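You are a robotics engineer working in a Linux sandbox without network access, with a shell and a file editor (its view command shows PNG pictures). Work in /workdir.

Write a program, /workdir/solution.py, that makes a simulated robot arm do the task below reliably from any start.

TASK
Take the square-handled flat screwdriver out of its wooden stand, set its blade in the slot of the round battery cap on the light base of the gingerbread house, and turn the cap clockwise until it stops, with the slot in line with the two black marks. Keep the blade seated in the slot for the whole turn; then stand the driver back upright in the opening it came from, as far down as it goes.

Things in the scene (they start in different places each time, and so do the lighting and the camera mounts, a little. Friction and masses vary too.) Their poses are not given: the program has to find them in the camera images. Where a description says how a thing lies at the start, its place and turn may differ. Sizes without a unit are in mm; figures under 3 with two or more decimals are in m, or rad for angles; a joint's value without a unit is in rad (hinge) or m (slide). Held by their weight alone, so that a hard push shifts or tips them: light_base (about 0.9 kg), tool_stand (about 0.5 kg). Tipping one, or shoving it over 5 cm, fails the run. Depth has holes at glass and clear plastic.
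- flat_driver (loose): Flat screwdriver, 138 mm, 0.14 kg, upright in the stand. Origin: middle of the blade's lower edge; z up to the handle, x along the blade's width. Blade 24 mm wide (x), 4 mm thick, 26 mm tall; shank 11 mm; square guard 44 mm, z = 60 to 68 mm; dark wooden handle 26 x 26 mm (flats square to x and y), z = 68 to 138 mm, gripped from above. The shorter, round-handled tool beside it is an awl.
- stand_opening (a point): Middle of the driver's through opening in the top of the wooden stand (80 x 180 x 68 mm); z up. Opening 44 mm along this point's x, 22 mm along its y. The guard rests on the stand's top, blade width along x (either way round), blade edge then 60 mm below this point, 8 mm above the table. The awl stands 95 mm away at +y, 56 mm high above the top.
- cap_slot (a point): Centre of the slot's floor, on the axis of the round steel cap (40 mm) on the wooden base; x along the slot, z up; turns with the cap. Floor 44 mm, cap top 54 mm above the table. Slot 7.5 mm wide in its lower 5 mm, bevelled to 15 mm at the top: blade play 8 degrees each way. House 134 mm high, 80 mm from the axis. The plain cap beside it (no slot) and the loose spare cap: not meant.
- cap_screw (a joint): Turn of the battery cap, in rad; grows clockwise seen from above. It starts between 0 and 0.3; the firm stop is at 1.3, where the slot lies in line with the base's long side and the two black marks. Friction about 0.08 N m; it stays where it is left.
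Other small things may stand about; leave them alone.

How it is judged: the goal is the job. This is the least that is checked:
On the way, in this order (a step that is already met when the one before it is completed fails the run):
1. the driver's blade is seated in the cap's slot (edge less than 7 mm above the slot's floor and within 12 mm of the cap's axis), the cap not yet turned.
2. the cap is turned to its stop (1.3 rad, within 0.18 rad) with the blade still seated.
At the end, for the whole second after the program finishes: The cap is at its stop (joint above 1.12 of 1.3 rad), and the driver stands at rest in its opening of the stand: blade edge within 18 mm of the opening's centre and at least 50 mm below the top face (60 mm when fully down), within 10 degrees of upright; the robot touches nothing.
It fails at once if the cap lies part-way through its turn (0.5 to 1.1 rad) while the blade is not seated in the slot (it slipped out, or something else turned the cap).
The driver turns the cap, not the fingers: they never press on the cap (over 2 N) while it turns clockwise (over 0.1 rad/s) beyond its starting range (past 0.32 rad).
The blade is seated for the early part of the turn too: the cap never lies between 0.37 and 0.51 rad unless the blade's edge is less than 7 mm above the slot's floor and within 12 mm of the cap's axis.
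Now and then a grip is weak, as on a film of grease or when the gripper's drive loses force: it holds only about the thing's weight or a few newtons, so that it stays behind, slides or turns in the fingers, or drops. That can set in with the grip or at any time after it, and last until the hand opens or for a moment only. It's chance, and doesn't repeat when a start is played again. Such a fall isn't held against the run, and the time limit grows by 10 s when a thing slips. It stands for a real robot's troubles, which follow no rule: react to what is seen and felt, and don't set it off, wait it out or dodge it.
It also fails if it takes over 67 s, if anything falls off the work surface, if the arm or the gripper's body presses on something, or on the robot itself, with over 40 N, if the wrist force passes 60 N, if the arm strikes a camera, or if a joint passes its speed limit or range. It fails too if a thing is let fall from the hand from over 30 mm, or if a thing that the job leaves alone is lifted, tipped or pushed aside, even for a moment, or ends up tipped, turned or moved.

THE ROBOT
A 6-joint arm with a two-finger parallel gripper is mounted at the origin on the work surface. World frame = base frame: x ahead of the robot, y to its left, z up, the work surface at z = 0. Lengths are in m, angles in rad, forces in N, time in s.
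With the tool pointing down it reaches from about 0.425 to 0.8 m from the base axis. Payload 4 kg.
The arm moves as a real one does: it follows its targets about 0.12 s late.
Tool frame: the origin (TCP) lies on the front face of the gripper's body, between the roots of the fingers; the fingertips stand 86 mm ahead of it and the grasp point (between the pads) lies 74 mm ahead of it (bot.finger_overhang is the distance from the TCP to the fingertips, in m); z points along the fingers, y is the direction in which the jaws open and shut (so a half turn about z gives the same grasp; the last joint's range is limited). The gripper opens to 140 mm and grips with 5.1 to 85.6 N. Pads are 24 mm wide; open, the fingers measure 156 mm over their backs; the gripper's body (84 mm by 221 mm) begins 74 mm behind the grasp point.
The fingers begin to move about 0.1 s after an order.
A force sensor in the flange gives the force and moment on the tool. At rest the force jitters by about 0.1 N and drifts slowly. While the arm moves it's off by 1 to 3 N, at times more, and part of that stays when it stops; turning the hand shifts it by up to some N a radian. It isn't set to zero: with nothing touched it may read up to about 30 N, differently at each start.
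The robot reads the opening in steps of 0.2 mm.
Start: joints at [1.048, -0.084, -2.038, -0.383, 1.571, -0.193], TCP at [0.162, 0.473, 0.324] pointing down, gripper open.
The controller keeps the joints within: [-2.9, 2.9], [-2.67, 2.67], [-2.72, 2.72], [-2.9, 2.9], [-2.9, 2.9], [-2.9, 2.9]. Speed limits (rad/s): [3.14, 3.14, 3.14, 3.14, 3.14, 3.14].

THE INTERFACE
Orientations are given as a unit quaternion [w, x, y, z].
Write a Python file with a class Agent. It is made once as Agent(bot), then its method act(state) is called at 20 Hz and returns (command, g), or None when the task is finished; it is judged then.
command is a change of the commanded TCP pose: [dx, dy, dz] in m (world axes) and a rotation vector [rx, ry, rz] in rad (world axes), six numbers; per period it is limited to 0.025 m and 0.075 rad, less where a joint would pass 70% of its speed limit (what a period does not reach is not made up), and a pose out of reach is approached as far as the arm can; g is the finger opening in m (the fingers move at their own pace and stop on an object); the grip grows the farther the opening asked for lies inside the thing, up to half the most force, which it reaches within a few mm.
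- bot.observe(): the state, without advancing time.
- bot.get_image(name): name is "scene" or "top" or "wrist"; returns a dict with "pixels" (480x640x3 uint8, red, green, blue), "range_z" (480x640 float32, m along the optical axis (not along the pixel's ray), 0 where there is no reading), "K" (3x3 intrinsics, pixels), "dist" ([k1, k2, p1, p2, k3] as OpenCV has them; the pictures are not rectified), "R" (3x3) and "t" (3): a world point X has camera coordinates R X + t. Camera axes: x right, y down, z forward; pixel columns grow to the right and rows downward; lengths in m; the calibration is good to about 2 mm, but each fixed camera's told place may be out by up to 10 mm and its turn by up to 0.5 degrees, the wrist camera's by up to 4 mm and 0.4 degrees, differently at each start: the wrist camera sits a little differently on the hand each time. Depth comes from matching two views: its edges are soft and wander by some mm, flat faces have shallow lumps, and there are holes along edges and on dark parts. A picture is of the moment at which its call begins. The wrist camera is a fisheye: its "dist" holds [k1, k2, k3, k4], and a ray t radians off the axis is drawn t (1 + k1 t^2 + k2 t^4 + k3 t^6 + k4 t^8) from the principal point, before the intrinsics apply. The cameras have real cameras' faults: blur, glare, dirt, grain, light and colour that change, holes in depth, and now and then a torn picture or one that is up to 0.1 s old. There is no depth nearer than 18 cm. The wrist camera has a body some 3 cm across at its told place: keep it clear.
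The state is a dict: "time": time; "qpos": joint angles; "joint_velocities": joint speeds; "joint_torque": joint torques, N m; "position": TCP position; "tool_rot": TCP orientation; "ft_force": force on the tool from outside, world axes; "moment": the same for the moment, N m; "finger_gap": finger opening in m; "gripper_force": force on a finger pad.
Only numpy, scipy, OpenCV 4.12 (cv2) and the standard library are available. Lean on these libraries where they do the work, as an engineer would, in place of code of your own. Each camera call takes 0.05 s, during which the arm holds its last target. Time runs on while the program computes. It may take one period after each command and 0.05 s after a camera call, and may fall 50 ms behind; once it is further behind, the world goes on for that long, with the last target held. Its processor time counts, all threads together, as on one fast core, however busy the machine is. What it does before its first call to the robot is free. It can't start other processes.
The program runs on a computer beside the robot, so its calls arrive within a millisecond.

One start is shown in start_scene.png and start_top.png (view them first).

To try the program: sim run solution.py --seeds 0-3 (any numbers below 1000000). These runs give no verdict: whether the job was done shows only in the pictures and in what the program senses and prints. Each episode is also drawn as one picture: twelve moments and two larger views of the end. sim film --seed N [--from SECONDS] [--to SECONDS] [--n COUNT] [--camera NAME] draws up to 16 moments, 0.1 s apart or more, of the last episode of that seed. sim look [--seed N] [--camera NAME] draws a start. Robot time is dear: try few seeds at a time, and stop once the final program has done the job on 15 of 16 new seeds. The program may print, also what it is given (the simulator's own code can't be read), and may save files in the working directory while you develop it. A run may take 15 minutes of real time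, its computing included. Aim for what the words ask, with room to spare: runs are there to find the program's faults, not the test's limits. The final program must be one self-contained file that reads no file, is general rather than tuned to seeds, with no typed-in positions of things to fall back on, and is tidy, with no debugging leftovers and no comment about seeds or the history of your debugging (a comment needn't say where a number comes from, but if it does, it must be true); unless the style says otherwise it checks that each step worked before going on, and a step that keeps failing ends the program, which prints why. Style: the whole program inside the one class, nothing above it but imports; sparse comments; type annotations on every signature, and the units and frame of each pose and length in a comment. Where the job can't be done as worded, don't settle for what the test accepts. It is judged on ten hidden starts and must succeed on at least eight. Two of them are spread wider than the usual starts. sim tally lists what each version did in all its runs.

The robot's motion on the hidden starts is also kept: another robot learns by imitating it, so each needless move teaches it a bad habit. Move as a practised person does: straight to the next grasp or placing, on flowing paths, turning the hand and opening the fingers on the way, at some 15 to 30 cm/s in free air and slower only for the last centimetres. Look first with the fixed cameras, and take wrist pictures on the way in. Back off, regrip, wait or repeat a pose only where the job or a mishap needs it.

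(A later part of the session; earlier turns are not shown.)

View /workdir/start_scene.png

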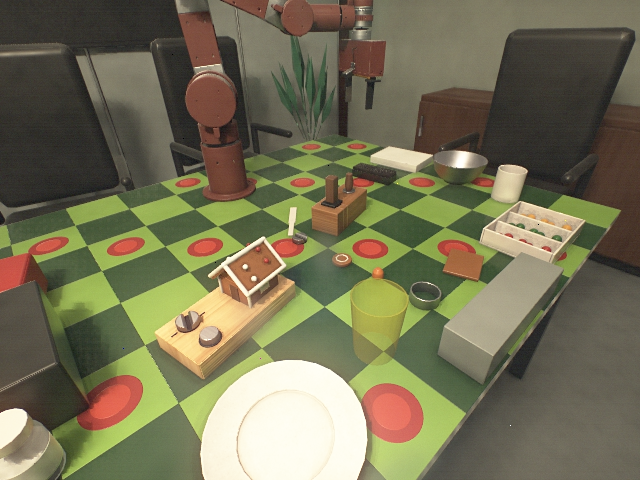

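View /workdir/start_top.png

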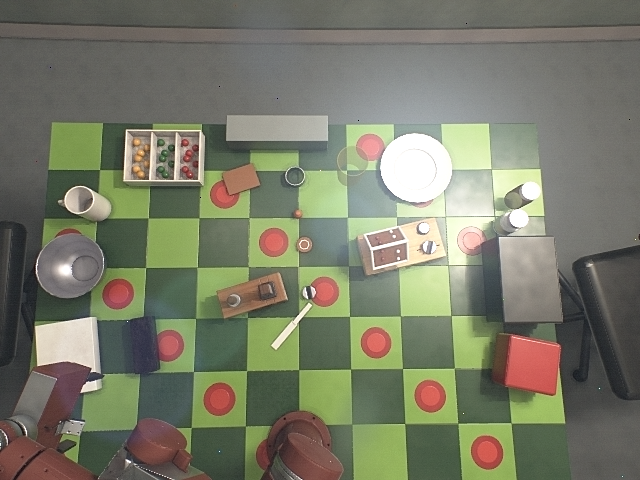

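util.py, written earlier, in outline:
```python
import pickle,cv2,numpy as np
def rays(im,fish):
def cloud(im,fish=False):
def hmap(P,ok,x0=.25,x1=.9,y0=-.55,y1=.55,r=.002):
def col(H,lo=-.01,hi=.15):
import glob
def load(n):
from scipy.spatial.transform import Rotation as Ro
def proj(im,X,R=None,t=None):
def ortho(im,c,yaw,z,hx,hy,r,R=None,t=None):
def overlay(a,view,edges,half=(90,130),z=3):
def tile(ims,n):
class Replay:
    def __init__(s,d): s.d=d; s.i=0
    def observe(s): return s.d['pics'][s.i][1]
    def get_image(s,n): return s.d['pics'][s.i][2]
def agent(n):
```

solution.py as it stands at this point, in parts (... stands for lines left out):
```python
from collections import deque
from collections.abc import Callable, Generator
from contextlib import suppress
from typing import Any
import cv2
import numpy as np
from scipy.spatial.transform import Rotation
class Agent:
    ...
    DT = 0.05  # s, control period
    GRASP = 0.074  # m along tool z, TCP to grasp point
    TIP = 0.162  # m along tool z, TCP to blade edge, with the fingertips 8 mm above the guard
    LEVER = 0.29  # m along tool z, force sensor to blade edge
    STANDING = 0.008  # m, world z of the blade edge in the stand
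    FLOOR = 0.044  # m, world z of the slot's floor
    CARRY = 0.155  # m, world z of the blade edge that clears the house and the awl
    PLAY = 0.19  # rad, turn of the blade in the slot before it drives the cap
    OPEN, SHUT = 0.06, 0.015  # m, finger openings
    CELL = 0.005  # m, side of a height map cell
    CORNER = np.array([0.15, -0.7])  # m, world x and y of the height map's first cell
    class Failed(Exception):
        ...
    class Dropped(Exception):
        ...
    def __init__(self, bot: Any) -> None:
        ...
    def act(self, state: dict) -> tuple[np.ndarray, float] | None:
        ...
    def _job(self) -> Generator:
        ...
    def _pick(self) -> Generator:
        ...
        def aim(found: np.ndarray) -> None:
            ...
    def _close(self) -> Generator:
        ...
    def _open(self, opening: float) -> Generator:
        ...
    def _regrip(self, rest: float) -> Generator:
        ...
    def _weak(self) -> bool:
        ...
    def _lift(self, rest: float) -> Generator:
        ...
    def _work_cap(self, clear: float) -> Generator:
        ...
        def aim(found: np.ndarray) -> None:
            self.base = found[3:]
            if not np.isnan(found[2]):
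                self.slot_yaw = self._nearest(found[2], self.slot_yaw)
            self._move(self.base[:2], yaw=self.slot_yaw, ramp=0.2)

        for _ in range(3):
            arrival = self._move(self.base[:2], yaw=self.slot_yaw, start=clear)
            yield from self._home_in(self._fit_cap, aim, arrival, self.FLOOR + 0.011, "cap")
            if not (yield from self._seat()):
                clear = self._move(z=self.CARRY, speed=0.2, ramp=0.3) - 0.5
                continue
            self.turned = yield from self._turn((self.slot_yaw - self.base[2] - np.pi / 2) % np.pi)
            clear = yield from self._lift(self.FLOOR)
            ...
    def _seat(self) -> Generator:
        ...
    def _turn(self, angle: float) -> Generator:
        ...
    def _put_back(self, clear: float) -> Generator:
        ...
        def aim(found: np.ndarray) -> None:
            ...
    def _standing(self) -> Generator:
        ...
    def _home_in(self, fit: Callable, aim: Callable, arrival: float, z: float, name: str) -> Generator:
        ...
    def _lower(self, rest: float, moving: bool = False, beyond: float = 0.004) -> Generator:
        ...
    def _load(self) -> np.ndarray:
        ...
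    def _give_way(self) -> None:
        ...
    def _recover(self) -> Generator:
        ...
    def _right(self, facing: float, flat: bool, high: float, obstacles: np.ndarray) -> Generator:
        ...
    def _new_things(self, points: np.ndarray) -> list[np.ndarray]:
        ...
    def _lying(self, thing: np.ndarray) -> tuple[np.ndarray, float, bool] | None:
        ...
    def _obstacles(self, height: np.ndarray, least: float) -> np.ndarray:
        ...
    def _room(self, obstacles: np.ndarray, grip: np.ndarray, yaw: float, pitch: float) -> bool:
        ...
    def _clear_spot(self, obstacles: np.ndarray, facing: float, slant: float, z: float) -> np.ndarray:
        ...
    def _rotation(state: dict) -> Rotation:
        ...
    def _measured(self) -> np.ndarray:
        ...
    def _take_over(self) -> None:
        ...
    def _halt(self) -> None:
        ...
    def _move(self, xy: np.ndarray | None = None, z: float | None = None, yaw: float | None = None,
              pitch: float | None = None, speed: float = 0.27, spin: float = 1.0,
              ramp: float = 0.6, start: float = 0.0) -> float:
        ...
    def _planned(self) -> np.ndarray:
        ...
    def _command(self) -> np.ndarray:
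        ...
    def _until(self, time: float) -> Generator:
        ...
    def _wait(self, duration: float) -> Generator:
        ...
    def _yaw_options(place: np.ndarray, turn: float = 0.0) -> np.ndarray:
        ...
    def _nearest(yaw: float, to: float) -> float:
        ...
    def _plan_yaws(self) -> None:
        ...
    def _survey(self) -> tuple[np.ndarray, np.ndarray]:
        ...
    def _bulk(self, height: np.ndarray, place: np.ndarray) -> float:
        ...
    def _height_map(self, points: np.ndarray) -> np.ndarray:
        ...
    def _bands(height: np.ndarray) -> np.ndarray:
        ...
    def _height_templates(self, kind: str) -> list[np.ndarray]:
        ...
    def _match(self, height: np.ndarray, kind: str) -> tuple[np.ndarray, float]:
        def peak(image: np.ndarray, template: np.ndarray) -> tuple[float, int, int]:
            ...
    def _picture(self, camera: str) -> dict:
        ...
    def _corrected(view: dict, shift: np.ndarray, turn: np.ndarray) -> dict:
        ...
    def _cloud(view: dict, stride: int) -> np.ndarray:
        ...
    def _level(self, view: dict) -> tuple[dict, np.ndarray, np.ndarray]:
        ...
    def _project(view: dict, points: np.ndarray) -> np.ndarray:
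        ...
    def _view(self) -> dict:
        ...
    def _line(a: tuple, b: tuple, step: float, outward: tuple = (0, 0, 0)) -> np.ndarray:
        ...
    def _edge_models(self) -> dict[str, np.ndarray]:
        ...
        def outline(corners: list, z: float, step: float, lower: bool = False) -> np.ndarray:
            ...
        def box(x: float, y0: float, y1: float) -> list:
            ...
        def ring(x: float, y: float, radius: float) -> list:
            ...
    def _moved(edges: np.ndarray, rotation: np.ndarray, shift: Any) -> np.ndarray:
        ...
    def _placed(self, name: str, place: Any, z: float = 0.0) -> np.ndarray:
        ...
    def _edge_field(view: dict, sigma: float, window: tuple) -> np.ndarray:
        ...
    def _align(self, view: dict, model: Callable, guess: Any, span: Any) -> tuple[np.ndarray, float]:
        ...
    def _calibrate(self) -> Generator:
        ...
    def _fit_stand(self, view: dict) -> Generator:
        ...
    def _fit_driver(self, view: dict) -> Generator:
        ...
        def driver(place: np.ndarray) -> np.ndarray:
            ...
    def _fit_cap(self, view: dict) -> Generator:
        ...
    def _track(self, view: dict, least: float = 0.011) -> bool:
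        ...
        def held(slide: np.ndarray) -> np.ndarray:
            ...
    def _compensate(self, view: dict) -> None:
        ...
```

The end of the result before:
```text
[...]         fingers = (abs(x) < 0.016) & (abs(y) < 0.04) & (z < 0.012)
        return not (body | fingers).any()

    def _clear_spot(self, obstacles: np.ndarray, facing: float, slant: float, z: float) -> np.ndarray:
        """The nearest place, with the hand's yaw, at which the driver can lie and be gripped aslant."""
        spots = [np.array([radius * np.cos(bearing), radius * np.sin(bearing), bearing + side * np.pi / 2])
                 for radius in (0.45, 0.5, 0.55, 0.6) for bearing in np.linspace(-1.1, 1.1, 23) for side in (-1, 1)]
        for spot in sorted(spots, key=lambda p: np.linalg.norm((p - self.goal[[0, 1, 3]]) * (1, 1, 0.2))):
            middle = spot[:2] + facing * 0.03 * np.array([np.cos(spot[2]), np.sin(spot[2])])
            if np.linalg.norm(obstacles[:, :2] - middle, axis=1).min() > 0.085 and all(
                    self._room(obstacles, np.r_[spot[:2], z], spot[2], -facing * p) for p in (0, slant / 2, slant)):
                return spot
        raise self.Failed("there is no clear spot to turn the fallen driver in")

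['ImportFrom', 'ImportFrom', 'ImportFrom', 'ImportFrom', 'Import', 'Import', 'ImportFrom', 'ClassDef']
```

```bash
cd /workdir && python - <<'E'
s=open('solution.py').read()
a='''            self.turned = yield from self._turn((self.slot_yaw - self.base[2] - np.pi / 2) % np.pi)
'''
b='''            marks = self._nearest(self.base[2] + np.pi / 2, self.slot_yaw - 0.65)
            self.turned = yield from self._turn(self.slot_yaw - marks)
'''
assert a in s
open('solution.py','w').write(s.replace(a,b))
E
sim run solution.py --seeds 100-107
```

```text
seed 100: ran (18.96 s, 0.11 s of it while the program computed)
  peaks (forces smoothed over 0.04 s; joint_speed as a share of its limit): {'wrist_N': 4.75, 'joint_speed': 0.25}
  printed:
    Done: the cap is at its stop and the driver stands in its opening.
seed 101: ran (21.15 s, 0.05 s of it while the program computed)
  peaks (forces smoothed over 0.04 s; joint_speed as a share of its limit): {'wrist_N': 4.9, 'joint_speed': 0.41}
  printed:
    Done: the cap is at its stop and the driver stands in its opening.
seed 102: ran (20.26 s, 0.11 s of it while the program computed)
  peaks (forces smoothed over 0.04 s; joint_speed as a share of its limit): {'wrist_N': 8.52, 'joint_speed': 0.25}
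  printed:
    Done: the cap is at its stop and the driver stands in its opening.
seed 103: ran (19.67 s, 0.07 s of it while the program computed)
  peaks (forces smoothed over 0.04 s; joint_speed as a share of its limit): {'wrist_N': 7.41, 'joint_speed': 0.46}
  printed:
    Done: the cap is at its stop and the driver stands in its opening.
seed 104: ran (18.12 s, 0.07 s of it while the program computed)
  peaks (forces smoothed over 0.04 s; joint_speed as a share of its limit): {'wrist_N': 5.54, 'joint_speed': 0.31}
  printed:
    Done: the cap is at its stop and the driver stands in its opening.
seed 105: ran (20.56 s, 0.06 s of it while the program computed)
  peaks (forces smoothed over 0.04 s; joint_speed as a share of its limit): {'wrist_N': 8.67, 'joint_speed': 0.28}
  printed:
    Done: the cap is at its stop and the driver stands in its opening.
seed 106: ran (20.04 s, 0.14 s of it while the program computed)
  peaks (forces smoothed over 0.04 s; joint_speed as a share of its limit): {'wrist_N': 10.63, 'joint_speed': 0.51}
  printed:
    Done: the cap is at its stop and the driver stands in its opening.
seed 107: ran (18.72 s, 0.07 s of it while the program computed)
  peaks (forces smoothed over 0.04 s; joint_speed as a share of its limit): {'wrist_N': 5.89, 'joint_speed': 0.29}
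  printed:
    Done: the cap is at its stop and the driver stands in its opening.
seed 100 drawn, picture: /workdir/pics/film_77_100.png
seed 101 drawn, picture: /workdir/pics/film_77_101.png
seed 102 drawn, picture: /workdir/pics/film_77_102.png
seed 103 drawn, picture: /workdir/pics/film_77_103.png
seed 104 drawn, picture: /workdir/pics/film_77_104.png
seed 105 drawn, picture: /workdir/pics/film_77_105.png
seed 106 drawn, picture: /workdir/pics/film_77_106.png
seed 107 drawn, picture: /workdir/pics/film_77_107.png
8 run
```

```bash
cd /workdir && sim run solution.py --seeds 108-115 | grep -v drawn
```

View /workdir/pics/film_77_106.png

```text
seed 108: ran (18.65 s)
  peaks (forces smoothed over 0.04 s; joint_speed as a share of its limit): {'wrist_N': 11.48, 'joint_speed': 0.32}
  printed:
    Done: the cap is at its stop and the driver stands in its opening.
seed 109: ran (20.3 s)
  peaks (forces smoothed over 0.04 s; joint_speed as a share of its limit): {'wrist_N': 10.79, 'joint_speed': 0.55}
  printed:
    Done: the cap is at its stop and the driver stands in its opening.
seed 110: ran (19.25 s)
  peaks (forces smoothed over 0.04 s; joint_speed as a share of its limit): {'wrist_N': 10.18, 'joint_speed': 0.5}
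  printed:
    Done: the cap is at its stop and the driver stands in its opening.
seed 111: ran (18.98 s, 0.18 s of it while the program computed)
  peaks (forces smoothed over 0.04 s; joint_speed as a share of its limit): {'wrist_N': 8.09, 'joint_speed': 0.27}
  printed:
    Done: the cap is at its stop and the driver stands in its opening.
seed 112: ran (17.99 s, 0.09 s of it while the program computed)
  peaks (forces smoothed over 0.04 s; joint_speed as a share of its limit): {'wrist_N': 4.09, 'joint_speed': 0.28}
  printed:
    Done: the cap is at its stop and the driver stands in its opening.
seed 113: ran (20.47 s, 0.07 s of it while the program computed)
  peaks (forces smoothed over 0.04 s; joint_speed as a share of its limit): {'wrist_N': 8.32, 'joint_speed': 0.25}
  printed:
    Done: the cap is at its stop and the driver stands in its opening.
seed 114: ran (21.7 s, 0.1 s of it while the program computed)
  peaks (forces smoothed over 0.04 s; joint_speed as a share of its limit): {'wrist_N': 9.0, 'joint_speed': 0.41}
  printed:
    Done: the cap is at its stop and the driver stands in its opening.
seed 115: ran (18.63 s, 0.08 s of it while the program computed)
  peaks (forces smoothed over 0.04 s; joint_speed as a share of its limit): {'wrist_N': 8.02, 'joint_speed': 0.51}
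  printed:
    Done: the cap is at its stop and the driver stands in its opening.
8 run
```

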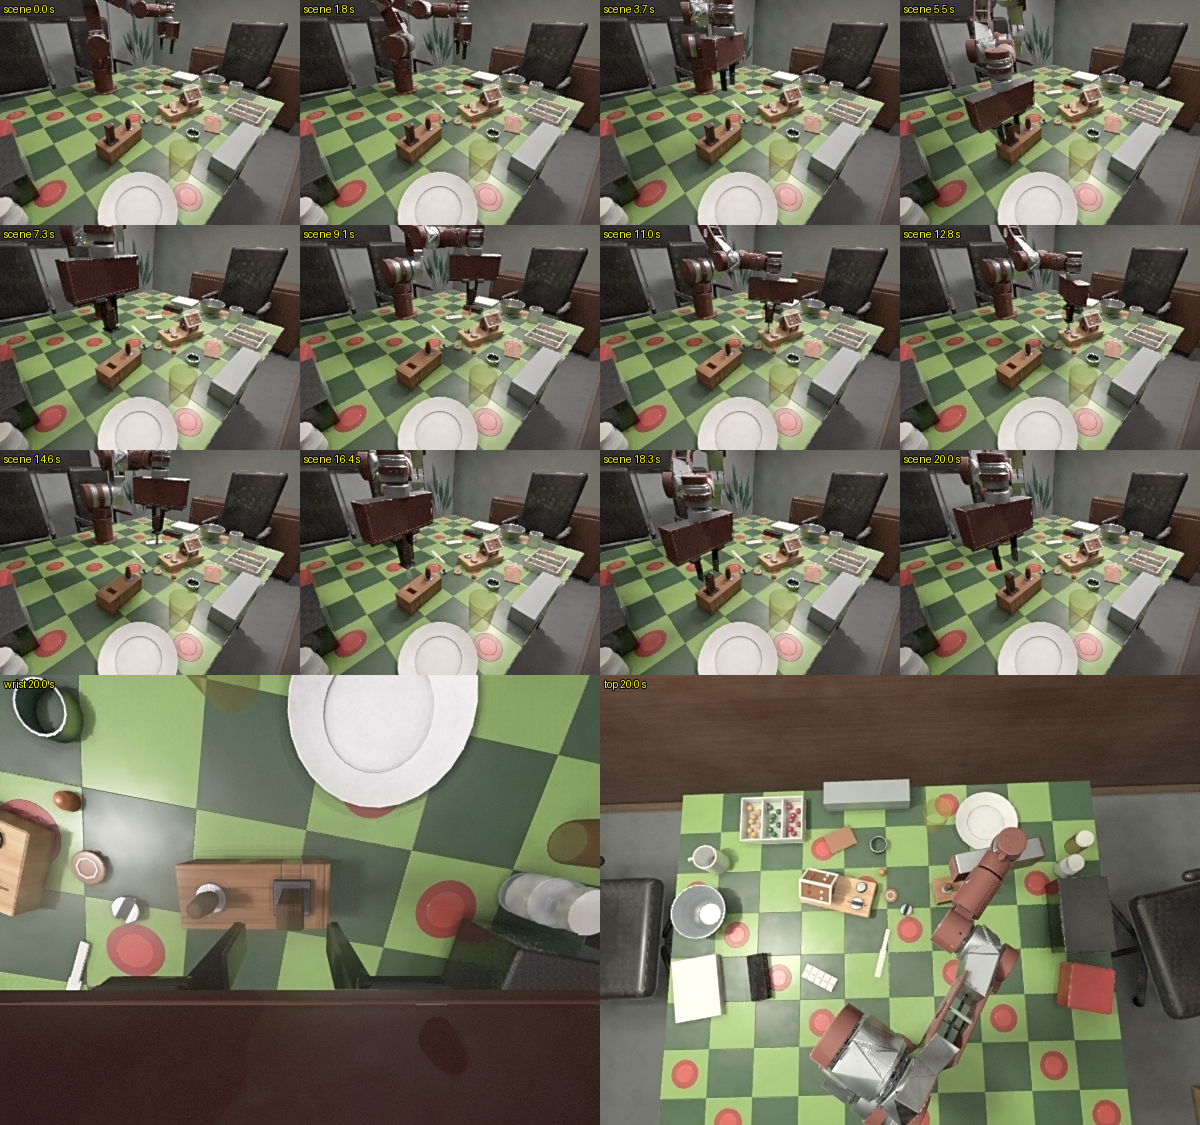

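```bash
cd /workdir && python - <<'E'
import cv2,glob,numpy as np
from util import tile
T=[];W=[]
for s in range(100,116):
    im=cv2.imread(glob.glob(f'pics/film_*_{s}.png')[0])
    t=cv2.resize(im[830:970,740:1040],None,fx=2.6,fy=2.6,interpolation=cv2.INTER_CUBIC); cv2.putText(t,str(s),(5,25),0,.9,(255,255,255),2); T.append(t)
    w=cv2.resize(im[820:980,160:440],None,fx=1.5,fy=1.5,interpolation=cv2.INTER_CUBIC); cv2.putText(w,str(s),(5,25),0,.9,(255,255,255),2); W.append(w)
cv2.imwrite('a.png',tile(T[:8],2)); cv2.imwrite('b.png',tile(T[8:],2)); cv2.imwrite('c.png',tile(W,4))
E
sim tally | tail -8
```

View /workdir/a.png

View /workdir/b.png

View /workdir/c.png

```text
version 10, dev.py: 8 runs, on seeds 5-12; peak wrist force 13 N, highest fall 1 mm, largest shift of a thing to be left alone 0 mm
version 11, dev.py: 16 runs, on seeds 13-28; peak wrist force 14 N, highest fall 0 mm, largest shift of a thing to be left alone 0 mm
version 12, dev.py: 4 runs, on seeds 29-32; peak wrist force 9 N, highest fall 126 mm, largest shift of a thing to be left alone 8 mm
version 13, dev.py: 3 runs, on seeds 29,31-32; peak wrist force 23 N, highest fall 132 mm, largest shift of a thing to be left alone 0 mm
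version 14, dev.py: 7 runs, on seeds 32-38; peak wrist force 24 N, highest fall 124 mm, largest shift of a thing to be left alone 9 mm
version 15, dev.py: 3 runs, on seeds 34-35,38; peak wrist force 8 N, highest fall 132 mm, largest shift of a thing to be left alone 0 mm
version 16, dev.py: 2 runs, on seeds 39-40; peak wrist force 12 N, highest fall 0 mm, largest shift of a thing to be left alone 0 mm
version 17, solution.py as it stands: 16 runs, on seeds 100-115; peak wrist force 12 N, highest fall 0 mm, largest shift of a thing to be left alone 0 mm
```

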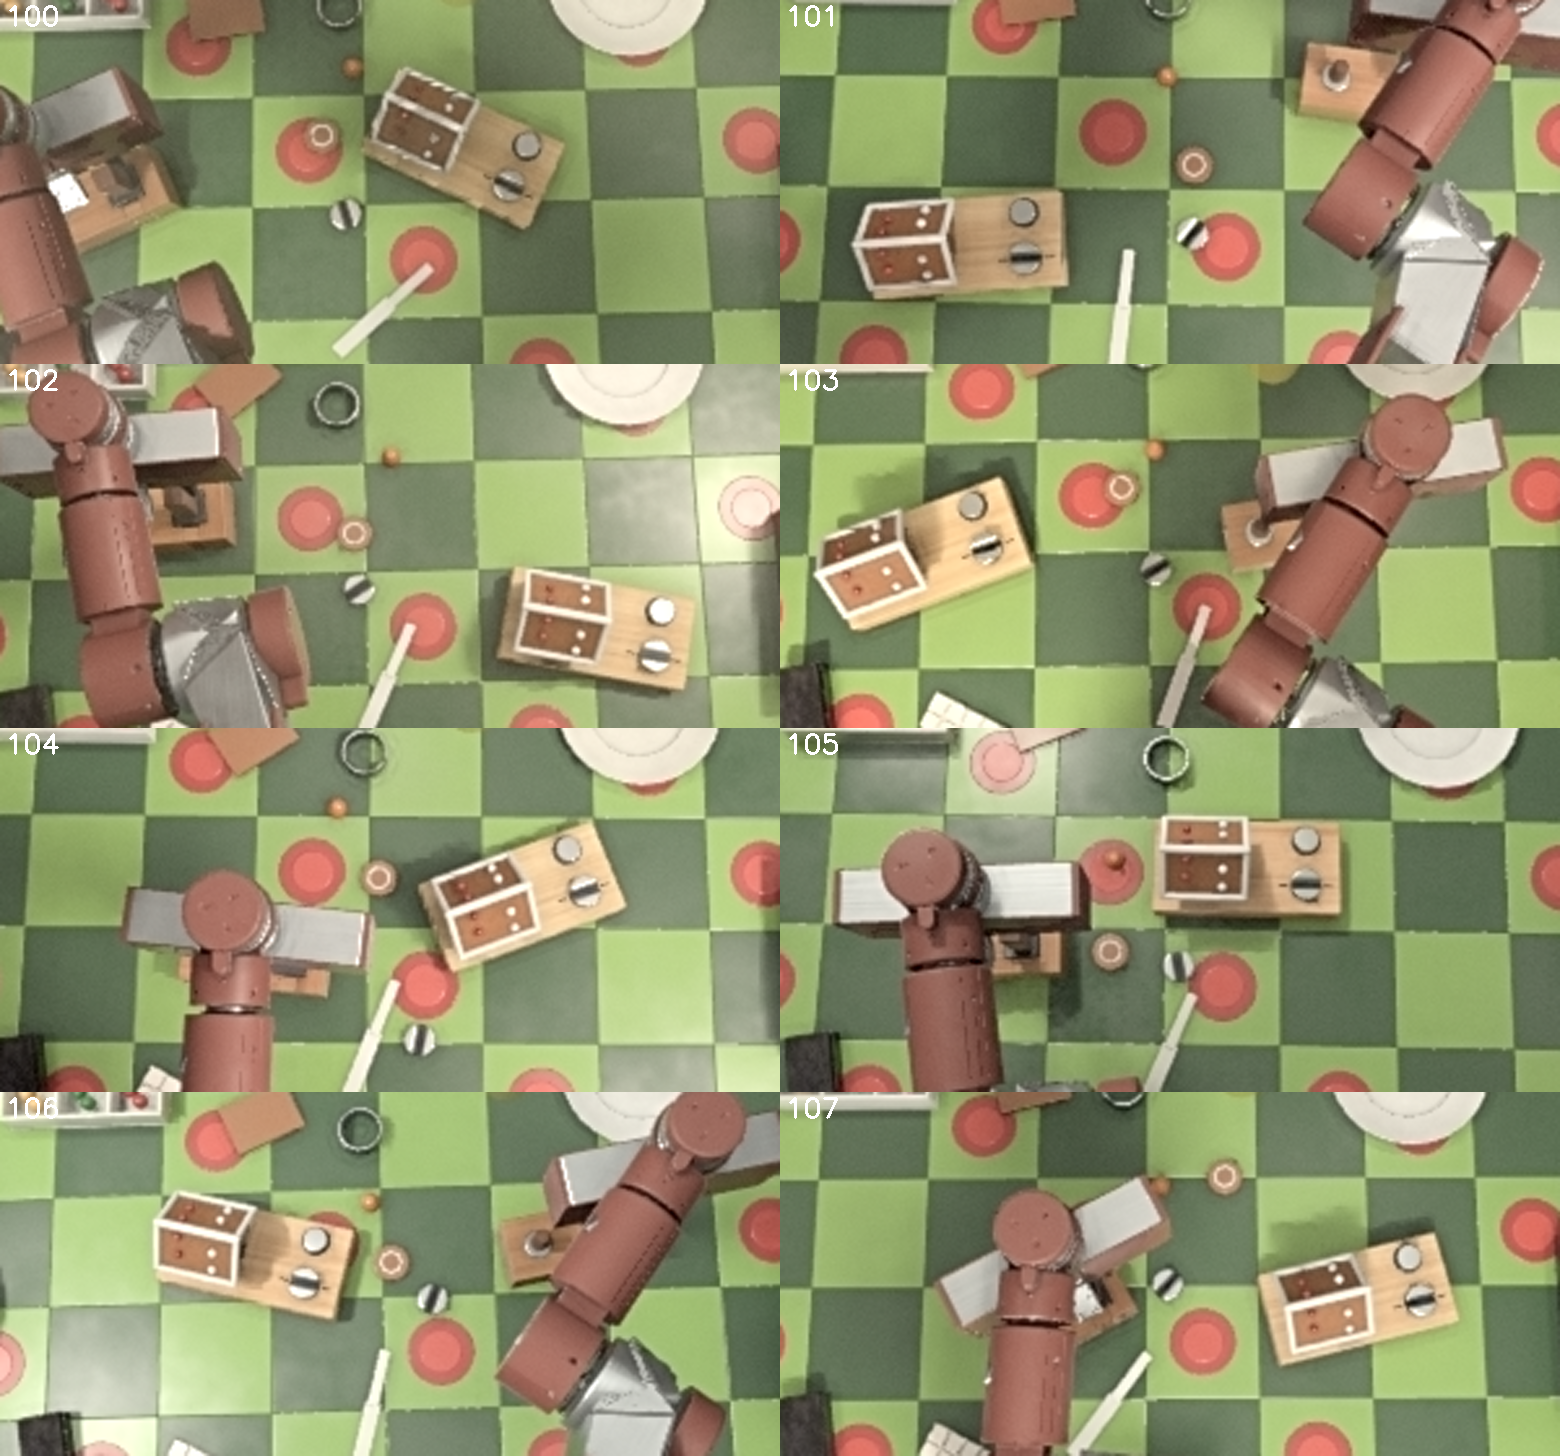

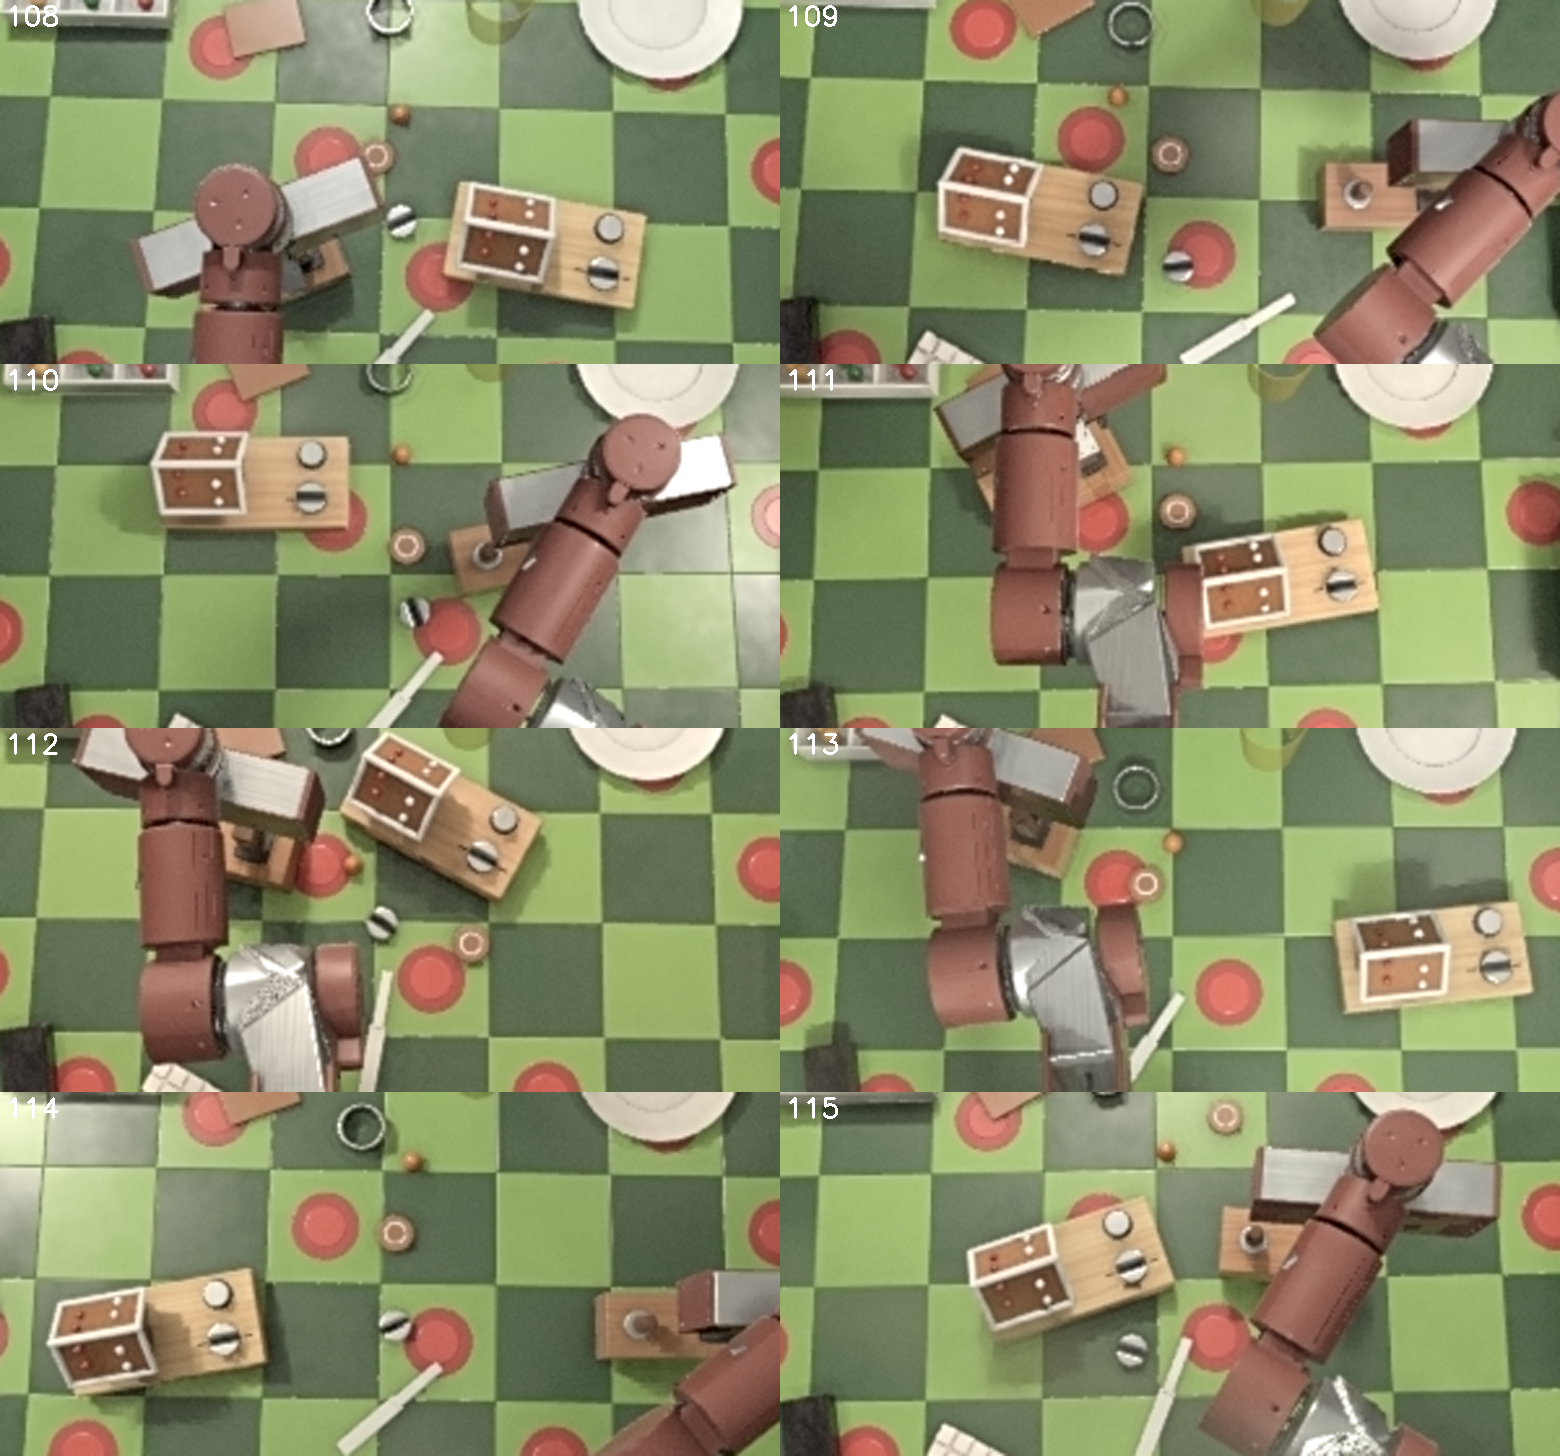

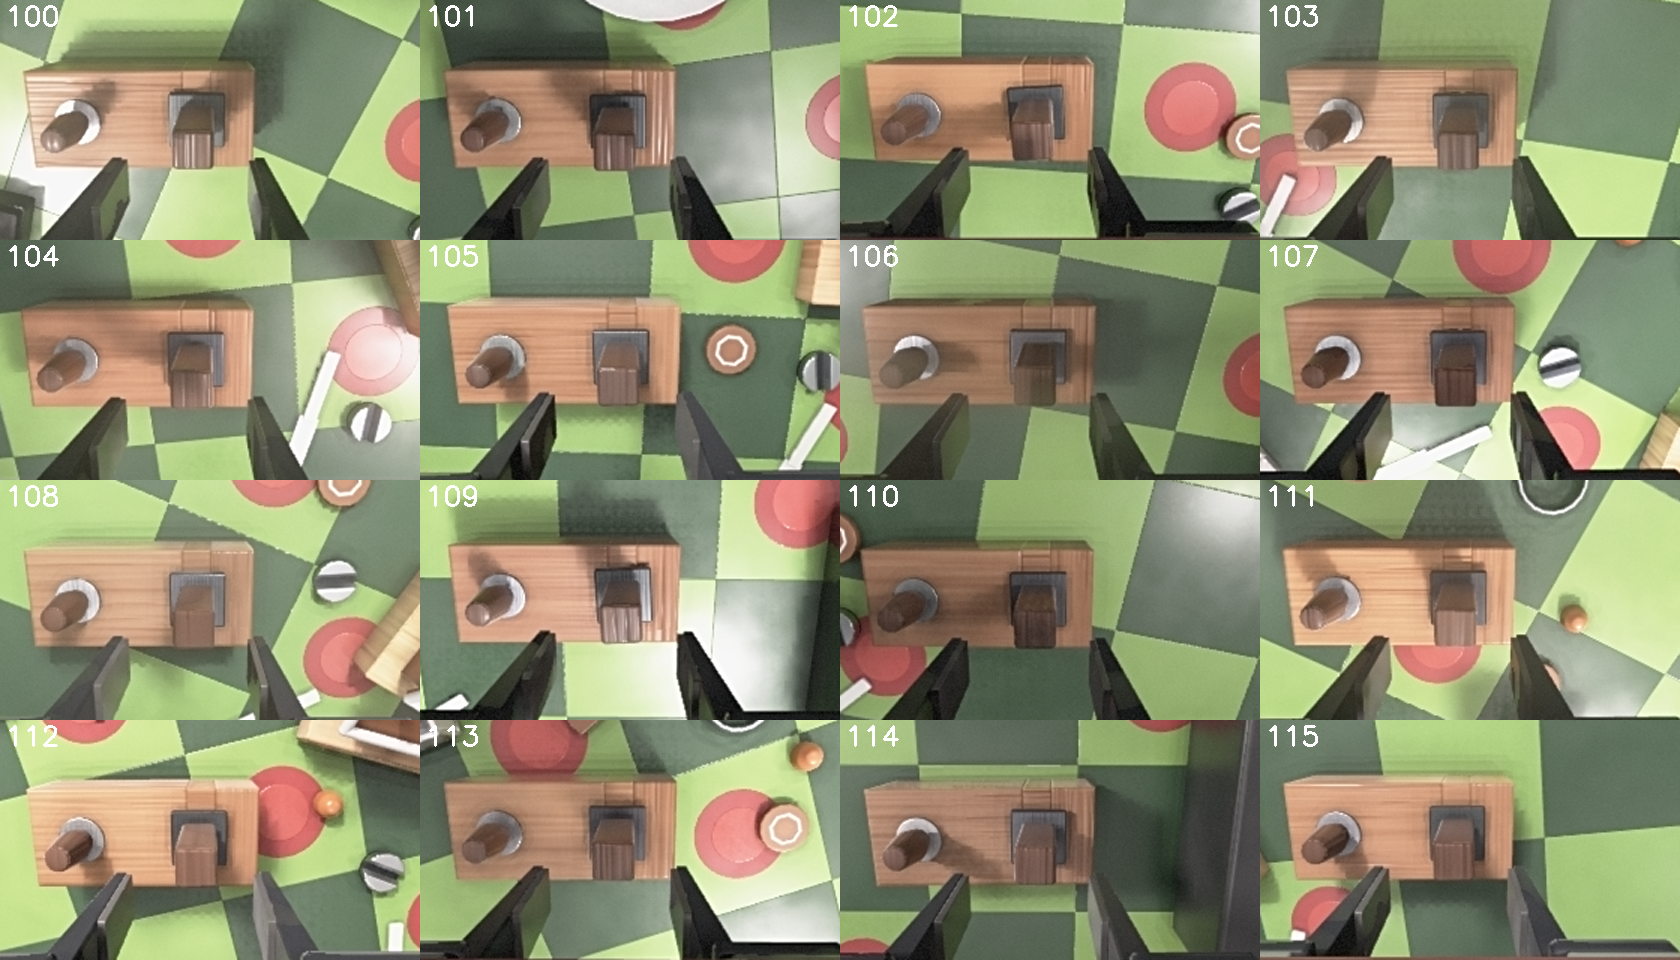

